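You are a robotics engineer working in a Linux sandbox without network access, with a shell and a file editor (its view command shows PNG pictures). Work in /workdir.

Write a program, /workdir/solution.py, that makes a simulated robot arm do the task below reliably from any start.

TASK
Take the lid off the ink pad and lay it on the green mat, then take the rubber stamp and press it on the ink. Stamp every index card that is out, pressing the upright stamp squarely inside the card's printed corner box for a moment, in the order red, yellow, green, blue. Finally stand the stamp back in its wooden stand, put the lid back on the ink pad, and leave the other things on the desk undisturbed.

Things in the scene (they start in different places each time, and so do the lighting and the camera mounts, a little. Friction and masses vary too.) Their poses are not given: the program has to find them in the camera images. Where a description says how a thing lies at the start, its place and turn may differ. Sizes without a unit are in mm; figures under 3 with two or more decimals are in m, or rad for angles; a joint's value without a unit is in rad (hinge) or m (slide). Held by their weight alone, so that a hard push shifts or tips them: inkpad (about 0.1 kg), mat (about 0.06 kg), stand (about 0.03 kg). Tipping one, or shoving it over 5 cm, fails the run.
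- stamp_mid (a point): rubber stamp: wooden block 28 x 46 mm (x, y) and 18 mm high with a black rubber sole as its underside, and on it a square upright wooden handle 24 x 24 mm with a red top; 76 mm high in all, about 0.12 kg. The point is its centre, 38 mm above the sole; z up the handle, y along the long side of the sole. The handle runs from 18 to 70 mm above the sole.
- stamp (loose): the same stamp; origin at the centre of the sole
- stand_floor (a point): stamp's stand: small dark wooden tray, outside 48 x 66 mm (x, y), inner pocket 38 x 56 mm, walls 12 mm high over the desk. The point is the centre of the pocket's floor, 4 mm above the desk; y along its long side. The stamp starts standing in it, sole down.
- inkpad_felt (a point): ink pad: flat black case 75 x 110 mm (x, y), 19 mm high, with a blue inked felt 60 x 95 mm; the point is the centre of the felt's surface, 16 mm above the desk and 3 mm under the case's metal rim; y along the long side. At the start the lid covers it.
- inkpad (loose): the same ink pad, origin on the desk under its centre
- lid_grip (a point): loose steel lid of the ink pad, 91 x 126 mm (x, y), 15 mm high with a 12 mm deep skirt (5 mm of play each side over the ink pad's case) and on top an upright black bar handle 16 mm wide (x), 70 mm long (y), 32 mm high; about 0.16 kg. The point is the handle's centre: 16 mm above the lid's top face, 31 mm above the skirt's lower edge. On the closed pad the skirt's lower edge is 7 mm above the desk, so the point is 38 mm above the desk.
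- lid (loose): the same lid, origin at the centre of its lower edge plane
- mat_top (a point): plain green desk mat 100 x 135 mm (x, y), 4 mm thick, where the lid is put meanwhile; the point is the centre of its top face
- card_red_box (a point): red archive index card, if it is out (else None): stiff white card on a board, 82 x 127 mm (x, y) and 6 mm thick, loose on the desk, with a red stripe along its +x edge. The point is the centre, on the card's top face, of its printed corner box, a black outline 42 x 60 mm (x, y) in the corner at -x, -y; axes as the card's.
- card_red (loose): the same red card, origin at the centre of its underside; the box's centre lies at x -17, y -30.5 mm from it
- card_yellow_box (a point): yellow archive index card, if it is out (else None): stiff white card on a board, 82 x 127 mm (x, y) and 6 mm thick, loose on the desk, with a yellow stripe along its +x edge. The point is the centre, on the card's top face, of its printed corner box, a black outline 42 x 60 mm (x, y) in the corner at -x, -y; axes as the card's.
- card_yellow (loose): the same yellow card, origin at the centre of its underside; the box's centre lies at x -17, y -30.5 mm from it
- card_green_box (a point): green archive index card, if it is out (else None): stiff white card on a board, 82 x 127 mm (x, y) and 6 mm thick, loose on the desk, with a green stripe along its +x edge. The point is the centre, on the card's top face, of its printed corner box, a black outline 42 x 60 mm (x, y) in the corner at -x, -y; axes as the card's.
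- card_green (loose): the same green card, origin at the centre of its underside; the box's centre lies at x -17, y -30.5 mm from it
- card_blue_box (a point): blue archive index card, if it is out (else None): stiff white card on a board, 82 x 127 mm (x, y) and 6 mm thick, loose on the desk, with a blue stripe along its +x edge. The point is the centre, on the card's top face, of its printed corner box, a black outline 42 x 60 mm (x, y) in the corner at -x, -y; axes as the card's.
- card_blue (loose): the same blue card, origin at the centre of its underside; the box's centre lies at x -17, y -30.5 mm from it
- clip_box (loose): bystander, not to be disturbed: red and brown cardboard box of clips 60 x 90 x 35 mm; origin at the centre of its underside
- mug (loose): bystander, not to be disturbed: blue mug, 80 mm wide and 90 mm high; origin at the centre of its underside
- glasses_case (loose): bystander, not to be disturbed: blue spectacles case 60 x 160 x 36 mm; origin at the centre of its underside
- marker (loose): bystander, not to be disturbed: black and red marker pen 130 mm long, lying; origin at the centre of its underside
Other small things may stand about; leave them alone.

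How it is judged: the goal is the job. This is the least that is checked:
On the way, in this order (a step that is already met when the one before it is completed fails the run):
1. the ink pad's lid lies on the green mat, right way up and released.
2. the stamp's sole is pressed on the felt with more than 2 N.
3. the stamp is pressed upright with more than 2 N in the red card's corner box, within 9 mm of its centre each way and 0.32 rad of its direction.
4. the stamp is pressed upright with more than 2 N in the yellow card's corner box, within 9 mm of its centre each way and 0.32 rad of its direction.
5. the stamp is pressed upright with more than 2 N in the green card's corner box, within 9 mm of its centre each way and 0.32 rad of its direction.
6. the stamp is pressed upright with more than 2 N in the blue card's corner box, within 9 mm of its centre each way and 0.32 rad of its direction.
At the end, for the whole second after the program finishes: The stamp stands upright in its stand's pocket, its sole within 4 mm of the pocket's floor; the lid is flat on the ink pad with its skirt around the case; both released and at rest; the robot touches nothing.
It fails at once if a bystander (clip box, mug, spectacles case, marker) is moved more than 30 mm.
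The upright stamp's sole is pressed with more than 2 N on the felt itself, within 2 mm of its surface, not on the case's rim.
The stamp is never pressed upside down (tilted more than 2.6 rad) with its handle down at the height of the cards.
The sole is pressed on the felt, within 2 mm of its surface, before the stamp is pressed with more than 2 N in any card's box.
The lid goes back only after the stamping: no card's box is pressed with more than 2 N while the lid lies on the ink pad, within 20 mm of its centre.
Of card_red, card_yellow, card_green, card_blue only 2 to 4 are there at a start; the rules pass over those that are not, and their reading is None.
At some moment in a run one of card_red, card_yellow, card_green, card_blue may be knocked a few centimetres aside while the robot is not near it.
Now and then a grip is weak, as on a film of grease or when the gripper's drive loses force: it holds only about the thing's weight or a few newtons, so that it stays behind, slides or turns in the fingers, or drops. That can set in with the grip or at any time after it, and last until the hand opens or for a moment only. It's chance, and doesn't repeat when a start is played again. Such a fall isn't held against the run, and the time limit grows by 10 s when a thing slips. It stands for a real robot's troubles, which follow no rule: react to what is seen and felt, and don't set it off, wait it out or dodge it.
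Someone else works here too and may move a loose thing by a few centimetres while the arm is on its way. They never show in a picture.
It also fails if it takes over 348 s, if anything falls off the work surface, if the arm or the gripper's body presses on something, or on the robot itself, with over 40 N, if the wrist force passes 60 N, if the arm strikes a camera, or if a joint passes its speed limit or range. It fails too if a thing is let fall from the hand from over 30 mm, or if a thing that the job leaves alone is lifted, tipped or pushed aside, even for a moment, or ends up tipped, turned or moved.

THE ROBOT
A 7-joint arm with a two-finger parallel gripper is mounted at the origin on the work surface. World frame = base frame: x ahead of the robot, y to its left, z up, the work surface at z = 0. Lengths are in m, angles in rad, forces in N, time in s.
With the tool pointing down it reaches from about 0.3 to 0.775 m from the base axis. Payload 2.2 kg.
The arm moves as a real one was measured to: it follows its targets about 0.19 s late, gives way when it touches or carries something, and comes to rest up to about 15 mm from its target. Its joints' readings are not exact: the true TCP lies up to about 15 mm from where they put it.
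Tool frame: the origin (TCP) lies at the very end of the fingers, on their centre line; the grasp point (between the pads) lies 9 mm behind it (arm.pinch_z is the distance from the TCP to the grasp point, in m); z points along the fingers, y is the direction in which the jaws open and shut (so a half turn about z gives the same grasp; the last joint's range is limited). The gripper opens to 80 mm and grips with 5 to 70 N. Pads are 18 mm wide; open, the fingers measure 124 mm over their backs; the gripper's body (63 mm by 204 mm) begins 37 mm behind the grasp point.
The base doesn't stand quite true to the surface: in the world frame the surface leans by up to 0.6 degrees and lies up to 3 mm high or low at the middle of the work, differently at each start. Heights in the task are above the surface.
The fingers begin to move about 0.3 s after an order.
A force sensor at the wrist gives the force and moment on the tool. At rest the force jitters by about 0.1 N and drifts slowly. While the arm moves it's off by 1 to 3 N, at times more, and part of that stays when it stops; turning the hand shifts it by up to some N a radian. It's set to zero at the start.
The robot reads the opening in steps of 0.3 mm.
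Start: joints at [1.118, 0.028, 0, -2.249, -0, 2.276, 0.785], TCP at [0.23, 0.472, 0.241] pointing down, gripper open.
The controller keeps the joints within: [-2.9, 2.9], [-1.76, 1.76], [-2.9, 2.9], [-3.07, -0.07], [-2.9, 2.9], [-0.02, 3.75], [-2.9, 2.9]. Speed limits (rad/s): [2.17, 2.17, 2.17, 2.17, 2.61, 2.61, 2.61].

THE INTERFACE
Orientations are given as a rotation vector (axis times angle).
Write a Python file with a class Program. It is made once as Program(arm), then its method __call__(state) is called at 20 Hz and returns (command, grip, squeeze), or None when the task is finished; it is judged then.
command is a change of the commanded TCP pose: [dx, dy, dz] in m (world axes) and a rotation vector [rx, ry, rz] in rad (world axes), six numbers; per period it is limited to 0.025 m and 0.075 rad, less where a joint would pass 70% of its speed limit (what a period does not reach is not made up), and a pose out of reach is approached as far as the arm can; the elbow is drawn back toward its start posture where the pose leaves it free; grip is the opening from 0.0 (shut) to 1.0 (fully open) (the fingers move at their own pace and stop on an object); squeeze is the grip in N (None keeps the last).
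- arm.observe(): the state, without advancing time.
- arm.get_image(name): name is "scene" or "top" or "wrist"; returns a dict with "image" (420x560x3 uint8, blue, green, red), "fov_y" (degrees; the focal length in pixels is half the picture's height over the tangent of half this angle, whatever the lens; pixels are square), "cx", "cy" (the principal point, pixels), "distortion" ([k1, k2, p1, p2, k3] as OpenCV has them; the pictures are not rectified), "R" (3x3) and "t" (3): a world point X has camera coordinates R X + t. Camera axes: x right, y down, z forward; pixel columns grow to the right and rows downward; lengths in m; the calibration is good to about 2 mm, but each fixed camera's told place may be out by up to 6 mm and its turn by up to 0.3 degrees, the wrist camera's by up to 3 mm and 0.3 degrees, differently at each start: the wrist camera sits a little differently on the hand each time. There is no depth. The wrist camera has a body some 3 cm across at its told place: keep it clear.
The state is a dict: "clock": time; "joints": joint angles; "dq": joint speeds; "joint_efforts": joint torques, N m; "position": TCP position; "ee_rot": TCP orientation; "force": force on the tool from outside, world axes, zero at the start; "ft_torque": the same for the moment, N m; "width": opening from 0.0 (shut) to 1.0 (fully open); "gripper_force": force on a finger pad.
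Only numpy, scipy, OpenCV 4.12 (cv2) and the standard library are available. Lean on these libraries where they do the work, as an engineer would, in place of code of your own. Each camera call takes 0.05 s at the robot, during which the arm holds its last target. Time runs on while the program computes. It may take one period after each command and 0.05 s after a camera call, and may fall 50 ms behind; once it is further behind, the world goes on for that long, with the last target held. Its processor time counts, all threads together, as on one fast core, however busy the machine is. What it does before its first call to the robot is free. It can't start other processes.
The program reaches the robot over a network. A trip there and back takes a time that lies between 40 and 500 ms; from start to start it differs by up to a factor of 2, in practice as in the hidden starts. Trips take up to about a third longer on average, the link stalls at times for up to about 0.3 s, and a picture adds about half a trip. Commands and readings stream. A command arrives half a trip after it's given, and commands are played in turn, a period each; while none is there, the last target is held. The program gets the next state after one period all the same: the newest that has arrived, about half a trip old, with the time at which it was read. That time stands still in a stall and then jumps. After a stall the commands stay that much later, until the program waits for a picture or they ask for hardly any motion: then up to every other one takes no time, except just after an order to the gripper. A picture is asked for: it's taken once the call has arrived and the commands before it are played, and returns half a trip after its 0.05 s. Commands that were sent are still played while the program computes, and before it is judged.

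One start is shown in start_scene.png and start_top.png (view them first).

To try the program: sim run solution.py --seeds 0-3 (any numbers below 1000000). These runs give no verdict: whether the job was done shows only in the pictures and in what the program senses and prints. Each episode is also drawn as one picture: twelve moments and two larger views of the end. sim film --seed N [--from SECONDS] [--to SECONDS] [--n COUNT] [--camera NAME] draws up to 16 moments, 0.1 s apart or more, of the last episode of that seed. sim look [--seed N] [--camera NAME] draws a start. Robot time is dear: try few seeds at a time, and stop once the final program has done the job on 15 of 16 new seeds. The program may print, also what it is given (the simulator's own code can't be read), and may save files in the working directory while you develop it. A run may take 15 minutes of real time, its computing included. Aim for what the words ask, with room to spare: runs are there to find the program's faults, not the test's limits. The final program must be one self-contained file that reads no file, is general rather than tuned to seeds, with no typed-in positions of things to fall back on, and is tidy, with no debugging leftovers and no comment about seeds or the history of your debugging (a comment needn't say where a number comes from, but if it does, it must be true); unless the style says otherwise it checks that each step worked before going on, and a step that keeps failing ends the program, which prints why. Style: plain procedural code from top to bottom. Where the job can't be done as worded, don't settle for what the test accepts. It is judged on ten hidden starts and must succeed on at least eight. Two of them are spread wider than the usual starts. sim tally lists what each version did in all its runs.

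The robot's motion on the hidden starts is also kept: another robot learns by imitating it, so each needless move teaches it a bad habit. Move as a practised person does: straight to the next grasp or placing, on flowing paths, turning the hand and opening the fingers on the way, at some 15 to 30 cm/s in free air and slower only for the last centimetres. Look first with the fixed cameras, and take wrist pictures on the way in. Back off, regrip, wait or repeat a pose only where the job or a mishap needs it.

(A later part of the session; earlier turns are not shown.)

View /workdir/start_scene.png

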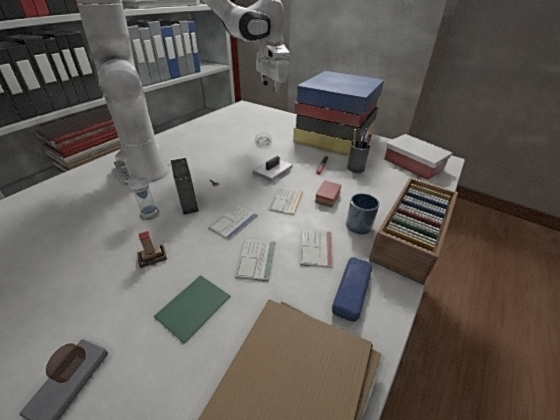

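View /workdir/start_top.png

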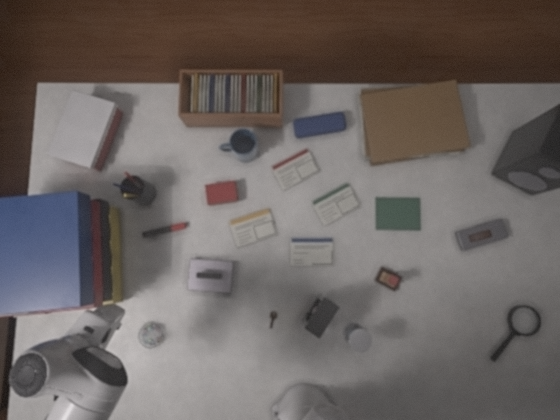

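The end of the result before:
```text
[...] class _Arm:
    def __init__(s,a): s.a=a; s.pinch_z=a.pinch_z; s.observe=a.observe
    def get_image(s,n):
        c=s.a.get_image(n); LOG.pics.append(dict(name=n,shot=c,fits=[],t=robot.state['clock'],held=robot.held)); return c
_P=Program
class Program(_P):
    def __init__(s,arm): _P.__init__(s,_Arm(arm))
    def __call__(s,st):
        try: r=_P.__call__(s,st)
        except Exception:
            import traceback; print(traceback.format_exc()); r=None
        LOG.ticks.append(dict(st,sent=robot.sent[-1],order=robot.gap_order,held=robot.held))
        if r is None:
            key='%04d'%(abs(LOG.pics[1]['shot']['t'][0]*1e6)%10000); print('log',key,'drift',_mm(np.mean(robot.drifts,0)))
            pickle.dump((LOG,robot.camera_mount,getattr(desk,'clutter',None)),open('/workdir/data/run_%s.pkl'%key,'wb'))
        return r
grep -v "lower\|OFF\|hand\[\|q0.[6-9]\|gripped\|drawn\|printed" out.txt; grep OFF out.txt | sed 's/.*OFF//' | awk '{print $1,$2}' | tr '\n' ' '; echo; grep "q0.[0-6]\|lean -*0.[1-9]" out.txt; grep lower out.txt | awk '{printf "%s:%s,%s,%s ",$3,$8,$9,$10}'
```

```bash
cd /workdir && cat out.txt; ls -t pics | head -12; ls -t *.txt
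```

```text
seed 101: ran (59.82 s, 2.04 s of it while the program computed)
  peaks (forces smoothed over 0.04 s; joint_speed as a share of its limit): {'wrist_N': 6.75, 'joint_speed': 0.47}; upsets: ['card_red knocked at 38.6 s']
  printed:
      5.4 lid q0.86 d[0.1 -7.8 8.1 -1 -0 -3]
      8.1      gripped lid 15.6 0.5 -0.6 -0.2 7 -1 9 lean 0.00 
     10.5 mat q0.90 d[1.1 -1.6 -9.7 -0 -0 17] hand[1.4 0.6 1.4 -0 -25 -2]
     12.8      lower 2.3s lag 8 felt 4.0 1.5 -1.9 3.9 -8 3 6
     16.8 stamp q0.68 d[7.8 2.2 -2.3 -0 -0 -139]
     19.6      gripped stamp 24.1 0.6 1.0 -0.2 -10 -4 -10 lean 0.00 
     23.1 pad q0.83 d[0.3 -2.3 -2.9 0 0 -4] hand[-0.4 0.3 0.1 -0 4 -2]
     26.4      lower 3.3s lag 6 felt 5.0 2.9 0.4 -1.1 8 -2 -5
     26.8 pad q0.93 d[2.4 2.5 0.0 -0 -0 5] hand[-0.7 -0.1 0.2 1 -2 -2] OFF[-0.3 2.6 -1.2] -0.009
     29.1 red q0.95 d[-2.2 -3.0 1.5 -0 -0 15] hand[-0.4 0.4 -0.3 -1 -4 -2]
     32.1      lower 3.0s lag 6 felt 4.6 0.8 0.3 0.5 6 2 2
     32.6 red q0.91 d[-0.4 0.9 0.8 -0 -0 10] hand[-0.7 0.3 -0.3 -2 -9 -2] OFF[0.9 -0.7 -0.3] -0.007
     34.5 blue q1.00 d[0.2 2.4 0.1 -0 -0 23] hand[-0.1 0.5 -1.2 -1 -11 -2]
     36.9      lower 2.4s lag 6 felt 5.5 1.3 -0.2 -0.1 -6 2 0
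     37.4 blue q0.94 d[-0.0 0.5 0.6 -0 -0 5] hand[-0.6 0.5 -0.9 -1 -16 -2] OFF[1.4 -1.1 -1.0] -0.006
     40.1 stand q0.90 d[0.9 0.7 0.6 -0 -0 69] hand[-0.6 0.4 -1.1 -0 -17 -2]
     44.0      lower 3.9s lag 7 felt 3.3 -0.0 -0.4 0.3 -11 -4 -8
     48.7 lid q0.79 d[1.5 -1.0 -0.5 -1 -2 -5]
     51.3      gripped lid 15.6 1.4 -0.8 0.8 -3 2 -2 lean 0.00 
     53.2 pad q1.00 d[1.7 1.6 -0.8 -0 -0 8] hand[0.7 0.9 0.3 -1 -6 -4]
     56.3      lower 3.1s lag 7 felt 4.3 -0.1 -0.8 3.0 7 -0 4
     58.4 lid q0.86 d[0.6 -4.2 -1.1 -46 -8 -5]
    58.4 s: done, stamped red, blue
    log 9720 drift 7.7 36.9 0.0
seed 103: ran (63.27 s, 1.68 s of it while the program computed)
  peaks (forces smoothed over 0.04 s; joint_speed as a share of its limit): {'wrist_N': 8.1, 'joint_speed': 0.49}; upsets: ['mat was moved 18 mm at 2.5 s', 'card_green knocked at 22.6 s']
  printed:
      3.0 lid q0.67 d[9.7 -13.0 2.0 -1 -2 -63]
      5.6      gripped lid 15.6 0.5 2.6 0.9 -4 -2 -1 lean 0.00 
      7.5 mat q0.74 d[1.7 -21.5 -1.3 -0 0 11] hand[-0.3 2.1 1.0 -2 -0 1]
      9.6      lower 2.1s lag 5 felt 4.2 1.2 2.0 3.8 -2 2 -5
     13.7 stamp q0.70 d[-11.5 -7.7 0.6 0 -0 -47]
     16.2      gripped stamp 23.6 3.0 0.7 -0.3 3 1 -2 lean 0.00 
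     19.8 pad q0.80 d[2.1 -1.6 -0.9 0 0 -8] hand[-1.1 1.6 1.2 4 -20 -1]
     22.8      lower 3.0s lag 5 felt 4.8 1.1 0.3 -1.5 -8 -6 -7
     23.2 pad q0.66 d[0.5 1.6 0.2 -0 -0 -6] hand[-0.9 1.7 0.3 2 -28 -1] OFF[-0.8 0.9 -0.8] -0.004
     25.1 red q1.00 d[5.1 1.4 -3.5 0 -0 36] hand[-0.8 1.8 -0.4 1 -31 -1]
     27.3      lower 2.2s lag 6 felt 5.0 -0.2 0.6 3.5 -8 2 -5
     27.7 red q1.00 d[-0.6 0.5 0.5 0 -0 0] hand[-0.9 1.9 -0.5 1 -37 -1] OFF[-0.4 -0.1 3.0] -0.006
     29.4 yellow q0.99 d[-6.4 -2.0 -1.1 0 -0 51] hand[-0.6 1.9 -0.9 2 -38 -1]
     31.7      lower 2.3s lag 5 felt 4.6 1.0 -0.4 2.6 -0 4 -0
     32.0 yellow q0.91 d[-0.4 1.2 0.5 0 -0 9] hand[-0.7 1.9 -0.7 2 -38 -0] OFF[0.8 -1.7 1.9] -0.010
     34.3 green q0.93 d[9.9 -48.7 -0.8 -0 0 20] hand[-0.5 2.2 -1.4 0 -38 -1]
     37.1      lower 2.8s lag 5 felt 4.7 0.2 0.4 2.3 5 0 10
     37.4 green q0.99 d[-1.7 0.3 -1.4 -0 -0 0] hand[-1.1 1.9 -0.4 1 -36 -1] OFF[-0.2 -1.2 2.6] 0.013
     39.3 blue q1.00 d[-9.7 -5.8 -0.7 -0 -0 -1] hand[-0.7 2.3 -0.7 -1 -38 -0]
     41.4      lower 2.1s lag 4 felt 4.6 0.7 0.2 3.1 7 5 7
     41.7 blue q1.00 d[-0.3 1.0 0.0 -0 -0 3] hand[-0.7 2.0 -0.6 1 -31 -1] OFF[-0.6 -1.0 3.0] 0.005
     44.0 stand q0.88 d[0.5 0.8 0.2 -0 0 10] hand[-0.5 2.0 -0.8 1 -31 -1]
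     47.3      lower 3.3s lag 5 felt 3.3 1.2 -0.5 0.8 9 1 -2
     52.2 lid q0.73 d[3.4 -2.9 -2.4 -1 -2 -2]
     54.8      gripped lid 15.6 1.2 0.6 1.8 -11 -3 -2 lean 0.00 
     56.6 pad q0.82 d[0.8 3.6 -0.2 -0 -0 -4] hand[0.8 2.2 0.1 -3 -1 3]
     60.1      lower 3.5s lag 7 felt 3.2 1.4 0.6 0.7 -7 -6 -9
     61.8 lid q0.63 d[2.2 -1.4 -0.6 -28 -19 -3]
    61.8 s: done, stamped red, yellow, green, blue
    log 8477 drift 1.8 18.8 0.0
seed 106: ran (53.07 s, 1.71 s of it while the program computed)
  peaks (forces smoothed over 0.04 s; joint_speed as a share of its limit): {'wrist_N': 7.91, 'joint_speed': 0.37}; upsets: ['card_yellow knocked at 43.6 s']
  printed:
      3.8 lid q0.73 d[8.9 -4.3 9.9 -1 -1 -27]
      6.2      gripped lid 15.6 -1.3 0.8 1.6 5 5 -1 lean 0.00 
      9.4 mat q0.82 d[-5.9 -3.7 -8.5 -0 0 14] hand[-0.6 1.4 0.9 -3 -53 -1]
     11.7      lower 2.3s lag 4 felt 3.2 2.5 0.7 7.0 -1 5 -7
     14.3 stamp q0.72 d[-4.1 -3.2 -4.0 -0 -0 -51]
     17.1      gripped stamp 23.6 1.9 0.4 1.8 5 -3 -1 lean 0.00 
     20.6 pad q0.81 d[1.6 -1.7 -1.7 -0 -0 35] hand[-0.4 0.4 2.5 5 -12 -2]
     23.6      lower 3.0s lag 6 felt 4.8 0.3 -0.9 -1.2 -14 1 -3
     23.9 pad q0.91 d[-0.2 2.8 -0.7 -0 0 -1] hand[-0.5 0.4 2.7 6 -19 -3] OFF[0.7 -3.7 -0.7] -0.002
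     26.5 yellow q0.99 d[5.8 7.7 -1.3 -0 -0 -2] hand[-0.5 1.1 2.3 -0 -19 -1]
     28.6      lower 2.1s lag 5 felt 5.5 0.4 0.4 2.2 -9 3 3
     28.9 yellow q0.96 d[0.1 -0.0 0.9 0 -0 -0] hand[-0.3 0.8 2.0 2 -21 -2] OFF[0.1 -0.6 1.5] 0.002
     30.7 green q0.85 d[6.2 9.2 0.1 0 -0 8] hand[-0.4 0.9 2.0 1 -22 -1]
     32.8      lower 2.1s lag 5 felt 5.7 0.3 -0.7 2.4 5 5 -0
     33.1 green q0.82 d[-0.1 -0.5 0.6 -0 0 2] hand[-0.8 0.6 2.4 4 -23 -2] OFF[-0.1 0.4 1.4] -0.001
     36.3 stand q0.95 d[0.5 -0.9 0.6 -0 0 27] hand[-0.5 0.7 2.2 2 -25 -1]
     39.0      lower 2.6s lag 5 felt 5.4 -0.0 -0.2 -0.8 9 -1 3
     42.1 lid q0.76 d[2.4 3.2 3.8 -1 1 0]
     44.7      gripped lid 15.3 1.1 -0.8 0.8 11 -2 1 lean 0.00 
     47.6 pad q0.91 d[-0.2 2.4 -0.7 -0 -0 -1] hand[-5.6 1.4 7.7 -1 -27 2]
     50.1      lower 2.5s lag 4 felt 3.4 1.2 -0.4 1.9 -10 1 -4
     51.7 lid q0.73 d[2.0 -1.2 2.0 11 -7 -2]
    51.7 s: done, stamped yellow, green
    log 0343 drift 7.0 22.9 0.0
seed 107: ran (58.34 s, 1.93 s of it while the program computed)
  peaks (forces smoothed over 0.04 s; joint_speed as a share of its limit): {'wrist_N': 8.99, 'joint_speed': 0.48}; upsets: ['card_green knocked at 49.6 s']
  printed:
      4.8 lid q0.82 d[1.5 -2.7 4.9 -2 2 17]
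      7.5      gripped lid 15.6 0.1 -0.7 1.7 6 -1 14 lean 0.00 
     10.6 mat q0.91 d[5.0 8.9 -5.4 -0 0 30] hand[1.5 0.8 2.6 4 -9 13]
     12.5      lower 1.9s lag 5 felt 3.1 2.1 -1.0 3.0 0 3 0
     15.1 stamp q0.96 d[0.1 2.9 -0.6 -1 0 60]
     17.5      gripped stamp 23.6 1.1 0.3 0.7 -8 -2 -1 lean 0.00 across
     20.8 pad q0.92 d[-0.2 -2.4 -0.8 -0 -0 -17] hand[0.3 1.1 1.8 1 0 -1]
     23.2      lower 2.4s lag 5 felt 5.0 1.4 0.5 -1.5 8 -0 -1
     23.5 pad q0.98 d[1.7 0.1 -0.3 -0 0 8] hand[0.4 1.1 1.2 0 -4 -0] OFF[-0.4 -0.1 -0.6] -0.009
     25.7 red q1.00 d[1.9 -6.2 2.2 -0 -0 4] hand[0.7 1.1 0.8 -0 -12 -1]
     28.3      lower 2.6s lag 5 felt 5.5 0.3 -0.5 -1.5 -13 4 -7
     28.6 red q0.87 d[-0.3 1.5 0.7 -0 -0 -0] hand[0.5 1.0 0.9 1 -15 -0] OFF[1.9 1.0 -2.2] -0.007
     30.4 green q0.97 d[-1.6 -5.5 0.4 -0 -0 21] hand[0.5 1.2 0.8 0 -12 -0]
     32.8      lower 2.4s lag 5 felt 4.8 0.2 0.7 0.2 -3 5 -2
     33.4 green q0.94 d[-0.6 0.5 0.2 0 -0 1] hand[0.7 1.0 0.3 3 -15 1] OFF[1.0 -0.2 0.5] -0.006
     35.4 blue q1.00 d[1.7 1.8 0.2 -0 -0 23] hand[0.8 1.2 0.4 0 -18 -1]
     38.0      lower 2.6s lag 5 felt 5.8 0.3 -0.6 -0.4 2 3 4
     38.5 blue q1.00 d[-0.6 0.5 0.1 -1 -0 0] hand[0.6 1.0 0.4 1 -19 1] OFF[0.7 1.1 -0.6] 0.004
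     40.9 stand q0.98 d[1.3 -2.9 0.3 -0 -0 -25] hand[0.8 1.2 0.3 2 -19 -0]
     44.2      lower 3.2s lag 5 felt 3.5 0.5 0.4 0.1 -10 -1 -11
     47.4 lid q0.88 d[3.9 -1.0 -0.5 -1 -1 4]
     49.9      gripped lid 15.6 1.7 -0.4 2.0 -5 -3 -2 lean 0.00 
     53.1 pad q0.99 d[1.6 1.0 -0.0 -0 -0 17] hand[2.8 1.5 1.1 -1 2 -2]
     55.3      lower 2.2s lag 5 felt 5.5 0.4 -0.4 1.5 6 2 3
     56.9 lid q0.82 d[-0.3 -3.9 -1.4 -32 15 3]
    56.9 s: done, stamped red, green, blue
    log 2521 drift 8.2 21.3 0.0
seed 108: ran (55.68 s, 1.64 s of it while the program computed)
  peaks (forces smoothed over 0.04 s; joint_speed as a share of its limit): {'wrist_N': 11.51, 'joint_speed': 0.41}; upsets: ['mat was moved 27 mm at 2.6 s', 'card_red knocked at 52.2 s']
  printed:
      3.1 lid q0.87 d[9.7 -1.5 7.1 -1 -2 -1]
      5.8      gripped lid 15.6 0.7 2.5 1.0 -2 -0 -5 lean 0.00 
      8.1 mat q0.92 d[-15.6 -26.4 -3.7 -0 -0 5] hand[-1.5 0.7 1.3 -3 6 1]
     10.2      lower 2.1s lag 7 felt 4.5 0.1 -0.1 5.7 4 4 2
     14.3 stamp q0.92 d[0.8 3.0 -3.2 -0 -0 -52]
     17.0      gripped stamp 23.6 0.8 -0.2 -0.1 1 3 1 lean 0.00 
     20.5 pad q0.82 d[2.0 -3.3 -1.9 0 0 -6] hand[-0.2 0.3 1.4 -2 -15 -1]
     23.3      lower 2.8s lag 6 felt 4.8 0.7 0.6 -0.5 -11 -7 -14
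     23.7 pad q0.67 d[-0.1 1.4 -0.1 -0 -0 -4] hand[-0.2 0.4 1.3 -3 -20 -1] OFF[1.2 -0.5 -0.3] -0.014
     26.2 red q1.00 d[5.4 -1.8 1.1 -0 -0 -5] hand[0.1 0.6 0.5 -3 -22 -1]
     28.6      lower 2.5s lag 6 felt 5.5 -0.3 0.8 3.5 -7 4 1
     29.0 red q1.00 d[-0.5 0.6 0.5 -0 0 -2] hand[0.1 0.6 0.4 -3 -24 -1] OFF[-0.2 -0.1 3.0] 0.003
     31.5 blue q0.98 d[7.5 1.4 -0.1 0 -0 15] hand[0.2 0.7 0.3 -1 -19 -1]
     34.0      lower 2.5s lag 6 felt 5.4 0.9 -0.3 2.4 -11 0 -2
     34.4 blue q0.93 d[-0.9 0.8 1.2 0 -0 7] hand[0.3 0.6 0.4 -1 -17 -0] OFF[-1.7 -1.3 1.0] -0.010
     37.6 stand q0.87 d[-0.5 -2.2 -0.8 -0 0 3] hand[-0.2 0.6 0.6 -3 -24 -1]
     40.1      lower 2.5s lag 6 felt 3.7 3.2 -0.7 0.7 5 -6 -3
     44.9 lid q0.86 d[2.0 -1.4 1.2 -0 -1 -4]
     47.5      gripped lid 15.6 1.6 0.6 0.5 -9 -3 -6 lean 0.00 
     49.8 pad q0.80 d[0.1 3.3 0.5 0 0 -12] hand[0.2 0.7 2.6 -3 -8 -5]
     52.4      lower 2.5s lag 6 felt 3.5 1.5 1.0 1.1 -6 -4 1
     54.2 lid q0.76 d[2.7 -0.2 0.5 -1 -24 -5]
    54.2 s: done, stamped red, blue
    log 1956 drift 3.8 20.7 0.0
seed 109: ran (62.02 s, 2.04 s of it while the program computed)
  peaks (forces smoothed over 0.04 s; joint_speed as a share of its limit): {'wrist_N': 7.16, 'joint_speed': 0.4}
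  printed:
      3.8 lid q0.80 d[17.0 5.6 7.3 -0 -2 18]
      6.6      gripped lid 15.6 0.0 1.1 2.6 1 3 1 lean 0.00 
      8.8 mat q0.91 d[-0.8 -0.4 -4.5 -0 0 17] hand[-1.7 3.8 3.5 -6 -22 8]
     11.1      lower 2.3s lag 6 felt 4.4 1.4 0.9 3.3 -7 -2 -1
     15.1 stamp q0.67 d[-12.1 -1.6 6.0 0 -1 4]
     17.6      gripped stamp 23.6 0.6 1.3 0.3 5 -1 -0 lean 0.00 
     21.4 pad q0.90 d[3.2 -3.5 -2.2 0 0 2] hand[-2.4 2.8 0.8 3 -7 -1]
     24.6      lower 3.2s lag 6 felt 4.7 1.0 0.5 -0.5 -10 -4 -8
     25.1 pad q0.89 d[0.3 3.7 -0.6 -0 -0 -5] hand[-3.0 2.8 1.9 2 -27 -1] OFF[1.3 -3.6 -1.1] -0.006
     28.4 red q1.00 d[-3.4 1.2 -1.7 -0 -0 5] hand[-3.0 2.9 1.6 1 -29 -0]
     30.4      lower 2.0s lag 6 felt 9.8 1.4 -0.8 -0.5 -6 7 5
     31.0 red q0.95 d[-0.7 0.3 0.0 -0 -0 10] hand[-2.9 2.9 1.1 2 -34 -1] OFF[1.5 -1.9 0.1] -0.007
     32.6 green q1.00 d[-0.6 -0.5 -0.7 -0 -0 15] hand[-2.8 3.1 1.1 1 -33 -0]
     35.3      lower 2.7s lag 6 felt 4.9 1.2 -0.2 0.6 8 3 -1
     35.7 green q0.90 d[-1.0 0.2 -0.0 0 -0 9] hand[-2.6 3.0 0.6 1 -36 -0] OFF[1.0 -1.4 1.1] -0.010
     37.8 blue q0.98 d[2.3 -3.3 -0.1 -0 -0 18] hand[-2.7 3.1 0.6 2 -39 -0]
     40.3      lower 2.6s lag 6 felt 4.7 0.6 0.1 1.0 6 6 -1
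     40.9 blue q0.89 d[-0.9 -0.1 -0.4 -0 -0 9] hand[-2.6 3.0 0.2 2 -44 -1] OFF[1.0 -0.5 1.7] -0.010
     44.0 stand q0.89 d[2.8 -1.3 1.2 -0 -0 24] hand[-2.9 3.1 0.7 2 -44 -1]
     46.3      lower 2.4s lag 9 felt 3.9 0.8 0.2 -0.7 15 5 4
     50.7 lid q0.81 d[2.5 0.6 4.2 -0 0 -1]
     53.2      gripped lid 15.6 1.8 0.2 0.0 0 2 4 lean 0.00 
     55.9 pad q0.99 d[1.3 3.4 -0.5 -0 -0 -6] hand[-2.6 4.0 4.8 -3 -2 6]
     58.5      lower 2.6s lag 6 felt 7.1 1.1 -1.5 0.8 -11 1 5
     60.6 lid q0.86 d[3.9 -0.4 -0.0 -30 -20 -6]
    60.6 s: done, stamped red, green, blue
    log 6547 drift 12.5 28.6 0.0
seed 110: ran (63.71 s, 2.83 s of it while the program computed)
  peaks (forces smoothed over 0.04 s; joint_speed as a share of its limit): {'wrist_N': 6.7, 'joint_speed': 0.44}; upsets: ['card_blue knocked at 47.2 s']
  printed:
      3.6 lid q0.79 d[20.0 -6.4 9.5 1 -2 79]
      6.3      gripped lid 15.6 0.7 0.6 0.5 3 2 5 lean 0.00 
      9.6 mat q0.85 d[-3.6 -6.3 -6.9 -0 -0 9] hand[0.9 1.2 1.1 -4 -10 0]
     11.7      lower 2.1s lag 4 felt 4.4 1.9 -0.6 4.1 -0 2 -4
     15.7 stamp q0.81 d[7.6 2.8 -3.2 -0 -1 -19]
     18.1      gripped stamp 23.6 1.2 -0.4 0.4 -3 -1 5 lean 0.00 
     19.9 pad q0.98 d[1.6 -2.7 -0.9 -0 -0 5] hand[1.7 0.7 0.7 2 -5 -1]
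     23.1      lower 3.2s lag 6 felt 5.0 0.6 1.1 -3.1 -8 -1 -2
     23.4 pad q0.94 d[0.6 2.8 -0.8 -0 -0 -2] hand[1.5 0.5 0.9 4 -5 -1] OFF[-0.1 1.8 -2.6] -0.001
     25.6 red q0.97 d[0.9 0.3 1.1 -0 -0 12] hand[1.8 1.2 0.2 -1 -10 -1]
     28.6      lower 2.9s lag 5 felt 4.8 0.7 -0.1 -1.3 -5 1 1
     29.1 red q0.91 d[0.9 0.7 0.8 0 -0 -1] hand[2.0 1.0 -0.2 1 -13 0] OFF[0.5 0.0 -1.8] -0.000
     31.1 blue q0.90 d[1.4 -0.8 4.6 -0 -0 4] hand[2.9 1.4 -2.4 -2 3 0]
     33.4      lower 2.3s lag 5 felt 5.3 -0.8 0.8 2.5 7 9 3
     33.8 blue q0.85 d[-0.1 -0.2 2.7 -0 -1 -4] hand[2.5 0.2 0.4 -1 48 -1] OFF[-1.8 -1.5 -3.1] 0.007
     36.4 stand q0.80 d[3.1 -2.7 3.1 -0 0 -4] hand[3.0 0.5 -0.6 -0 44 -1]
     38.9      lower 2.4s lag 6 felt 5.2 0.5 1.3 7.3 -5 2 -3
    39.1 s: the stamp rests on the stand's wall
     40.4 stand q0.79 d[3.3 1.2 0.4 0 0 10] hand[3.6 1.2 -1.8 -2 40 -0]
     42.9      lower 2.5s lag 6 felt 5.5 0.0 0.1 8.1 -2 7 -1
    43.2 s: the stamp rests on the stand's wall
     44.5 stand q0.98 d[0.1 7.6 0.4 -0 -0 8] hand[4.2 1.3 -2.4 -1 40 1]
     47.7      lower 3.2s lag 6 felt 3.5 0.9 1.0 0.3 2 8 0
     52.1 lid q0.90 d[-1.1 -0.9 -0.8 -2 -2 0]
     54.5      gripped lid 15.6 1.1 -0.9 -0.2 9 2 9 lean 0.00 
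     58.1 pad q0.98 d[1.5 1.8 -2.4 -0 0 3] hand[-1.2 0.2 -1.3 4 13 7]
     60.5      lower 2.4s lag 4 felt 4.6 1.4 0.0 3.6 -14 -5 0
     62.2 lid q0.77 d[3.2 -1.9 -0.5 4 -23 5]
    62.2 s: done, stamped red, blue
    log 8670 drift 21.5 26.1 0.0
seed 111: ran (65.84 s, 2.98 s of it while the program computed)
  peaks (forces smoothed over 0.04 s; joint_speed as a share of its limit): {'wrist_N': 6.84, 'joint_speed': 0.55}; upsets: ['card_red knocked at 12.4 s']
  printed:
      5.2 lid q0.78 d[3.1 -0.6 9.5 -0 1 15]
      7.6      gripped lid 15.6 0.3 -1.4 1.3 5 -1 16 lean 0.00 
     11.0 mat q0.83 d[-0.1 -3.4 -0.0 -0 -0 21] hand[2.5 0.9 2.5 3 -13 4]
     14.0 mat q0.21 d[-52.3 88.4 -0.1 0 -0 90] hand[2.4 0.9 2.5 3 -16 4]
     16.3 mat q0.86 d[-2.2 -8.8 -1.1 -0 -0 13] hand[2.4 0.8 2.7 4 -14 5]
     19.9      lower 3.6s lag 5 felt 4.1 2.3 -0.9 1.7 -0 5 0
     23.9 stamp q0.79 d[8.9 6.6 -6.3 -1 -0 24]
     26.5      gripped stamp 23.6 0.8 0.4 0.4 -10 -3 -4 lean 0.00 across
     30.6 pad q0.87 d[-2.2 -1.4 -1.5 -0 -0 -12] hand[2.0 0.9 -1.5 1 -6 -1]
     33.0      lower 2.4s lag 7 felt 5.0 2.5 0.8 -1.1 6 -4 -7
     33.3 pad q0.92 d[3.0 0.1 -0.2 -0 -0 12] hand[2.2 0.8 -2.3 3 -10 -1] OFF[-0.4 -0.6 -0.2] -0.019
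     35.5 red q1.00 d[-19.5 -69.9 4.3 -0 -0 27] hand[2.3 1.0 -2.5 2 -13 -1]
     36.9 red q1.00 d[-3.9 -1.6 -2.3 -0 -0 -1] hand[2.3 1.0 -2.4 1 -12 -1]
     39.7      lower 2.8s lag 6 felt 4.9 0.0 0.6 -0.8 -4 5 2
     40.0 red q0.97 d[-0.8 0.9 0.0 -1 -0 -4] hand[2.0 0.9 -2.0 2 -12 -1] OFF[-0.2 0.6 -1.2] 0.006
     42.3 blue q0.99 d[3.7 1.1 -1.2 -0 -0 17] hand[2.1 0.8 -1.8 2 -10 -1]
     44.7      lower 2.4s lag 5 felt 4.7 0.8 -0.7 -1.5 -13 2 -3
     45.1 blue q0.92 d[-0.3 0.5 -0.0 -0 -1 -3] hand[2.2 0.8 -2.0 2 -10 -1] OFF[1.4 0.8 -1.3] -0.001
     47.9 stand q0.87 d[-2.1 -1.4 4.5 -0 0 -7] hand[2.2 1.0 -2.2 1 -11 -0]
     50.6      lower 2.6s lag 5 felt 3.1 -1.8 0.6 -0.6 1 9 -4
     55.1 lid q0.70 d[-1.1 -3.0 -0.7 -1 0 2]
     57.9      gripped lid 15.6 1.6 -1.0 1.0 7 3 1 lean 0.00 
     60.3 pad q0.95 d[3.9 0.7 1.8 0 0 18] hand[-1.9 1.6 -0.1 -3 24 2]
     62.7      lower 2.3s lag 8 felt 4.7 1.3 0.4 -0.2 -1 8 -6
     64.4 lid q0.77 d[1.5 -2.5 -2.5 -17 -2 -0]
    64.4 s: done, stamped red, blue
    log 8474 drift 17.8 21.3 0.0
seed 101 drawn, picture: /workdir/pics/film_160_101.png
seed 103 drawn, picture: /workdir/pics/film_160_103.png
seed 106 drawn, picture: /workdir/pics/film_160_106.png
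seed 107 drawn, picture: /workdir/pics/film_160_107.png
seed 108 drawn, picture: /workdir/pics/film_160_108.png
seed 109 drawn, picture: /workdir/pics/film_160_109.png
seed 110 drawn, picture: /workdir/pics/film_160_110.png
seed 111 drawn, picture: /workdir/pics/film_160_111.png
8 run
part_7_1000.png
part_6_1000.png
part_5_1003.png
part_4_1000.png
film_164_1003.png
film_164_1002.png
film_164_1001.png
film_164_1000.png
a.png
h12.png
d12.png
h0.png
out.txt
```

```bash
cd /workdir && grep -l "seed 100[0-3]: ran" /tmp/bash_jobs.*/*/stdout | head; for f in $(grep -l "seed 100[0-3]: ran" /tmp/bash_jobs.*/*/stdout); do cat $f | head -40; done; sim --help; sim tally --help
```

View /workdir/pics/film_164_1000.png

View /workdir/pics/film_164_1001.png

View /workdir/pics/film_164_1002.png

View /workdir/pics/film_164_1003.png

```text
usage: sim [-h] {run,look,film,tally} ...

positional arguments:
  {run,look,film,tally}

options:
  -h, --help            show this help message and exit
usage: sim tally [-h] [program]

positional arguments:
  program

options:
  -h, --help  show this help message and exit
```

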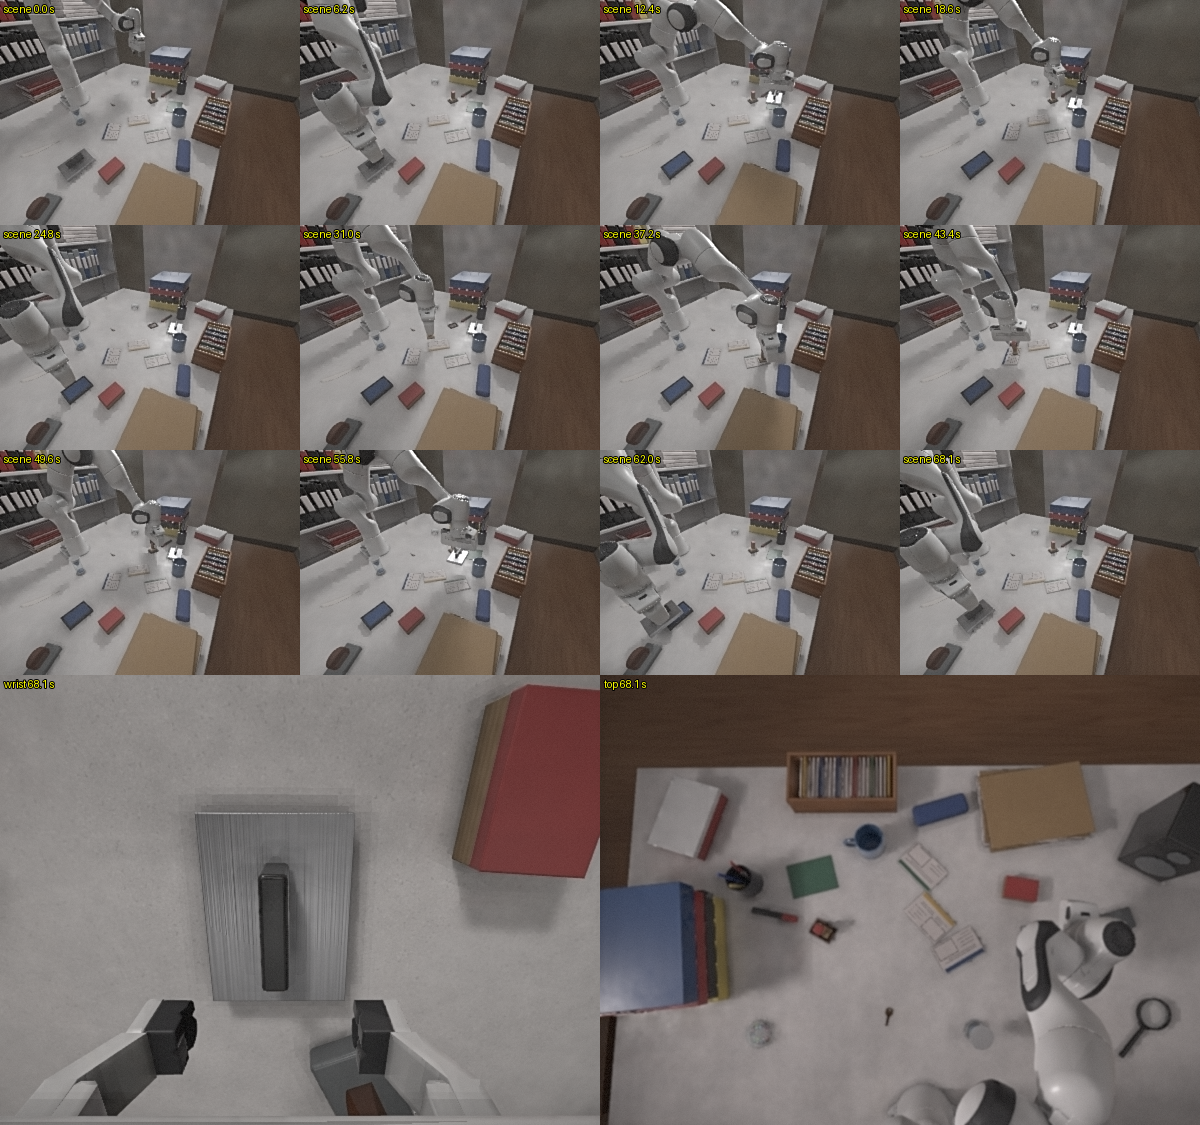

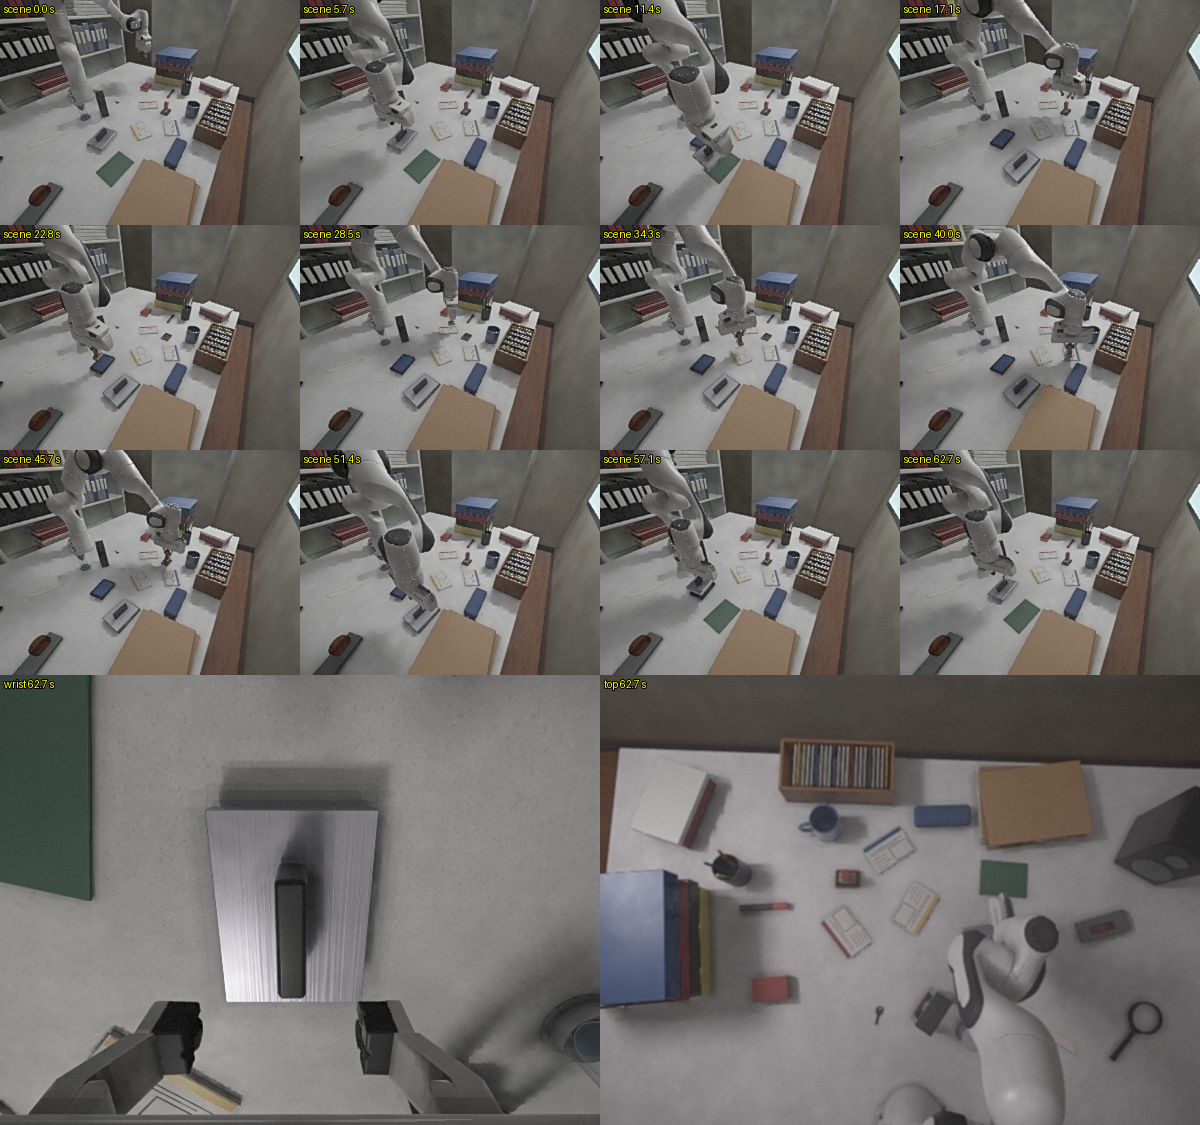

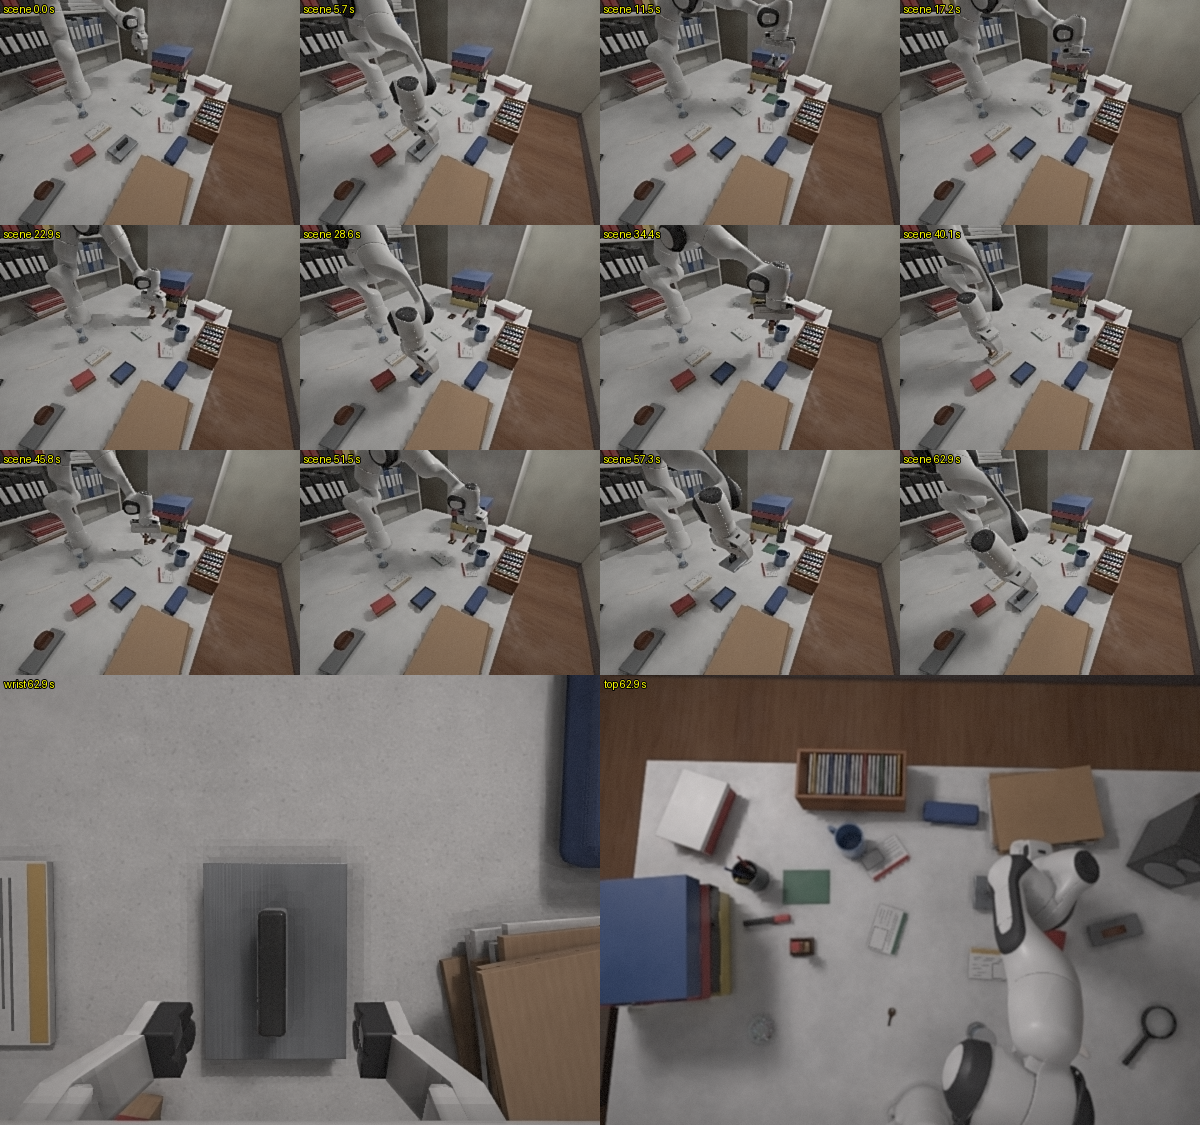

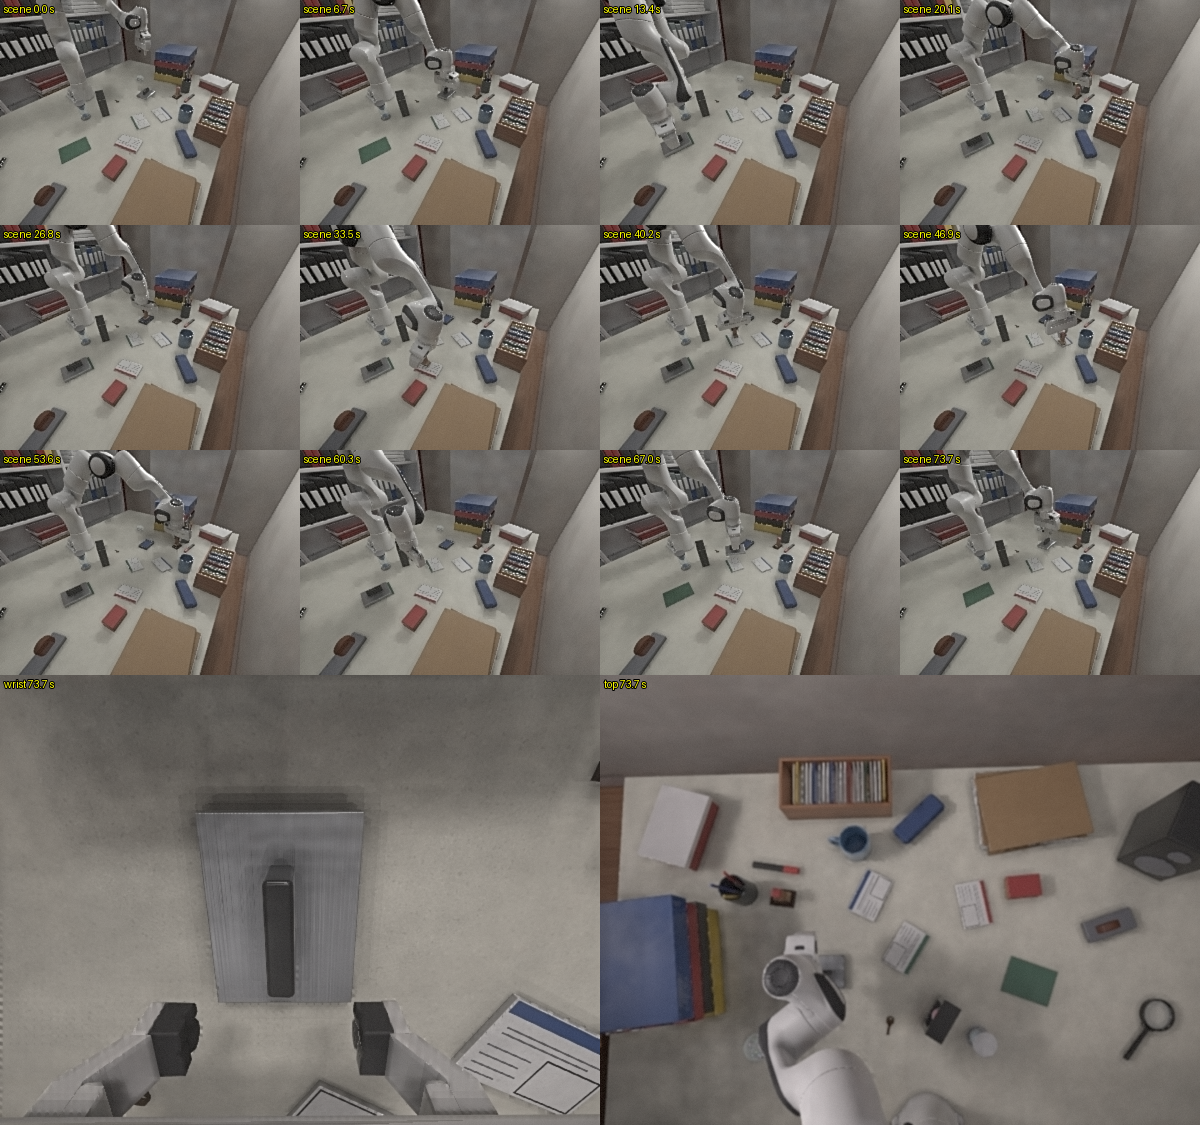

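```bash
cd /workdir && sim film --seed 1002 --camera top --n 16; sim film --seed 1000 --camera top --n 16; sim film --help
```

```text
picture: /workdir/pics/part_8_1002.png
picture: /workdir/pics/part_9_1000.png
usage: sim film [-h] [--seed SEED] [--from START] [--to STOP] [--n N]
                [--camera CAMERA]

options:
  -h, --help       show this help message and exit
  --seed SEED
  --from START
  --to STOP
  --n N
  --camera CAMERA
```

View /workdir/pics/part_8_1002.png

View /workdir/pics/part_9_1000.png

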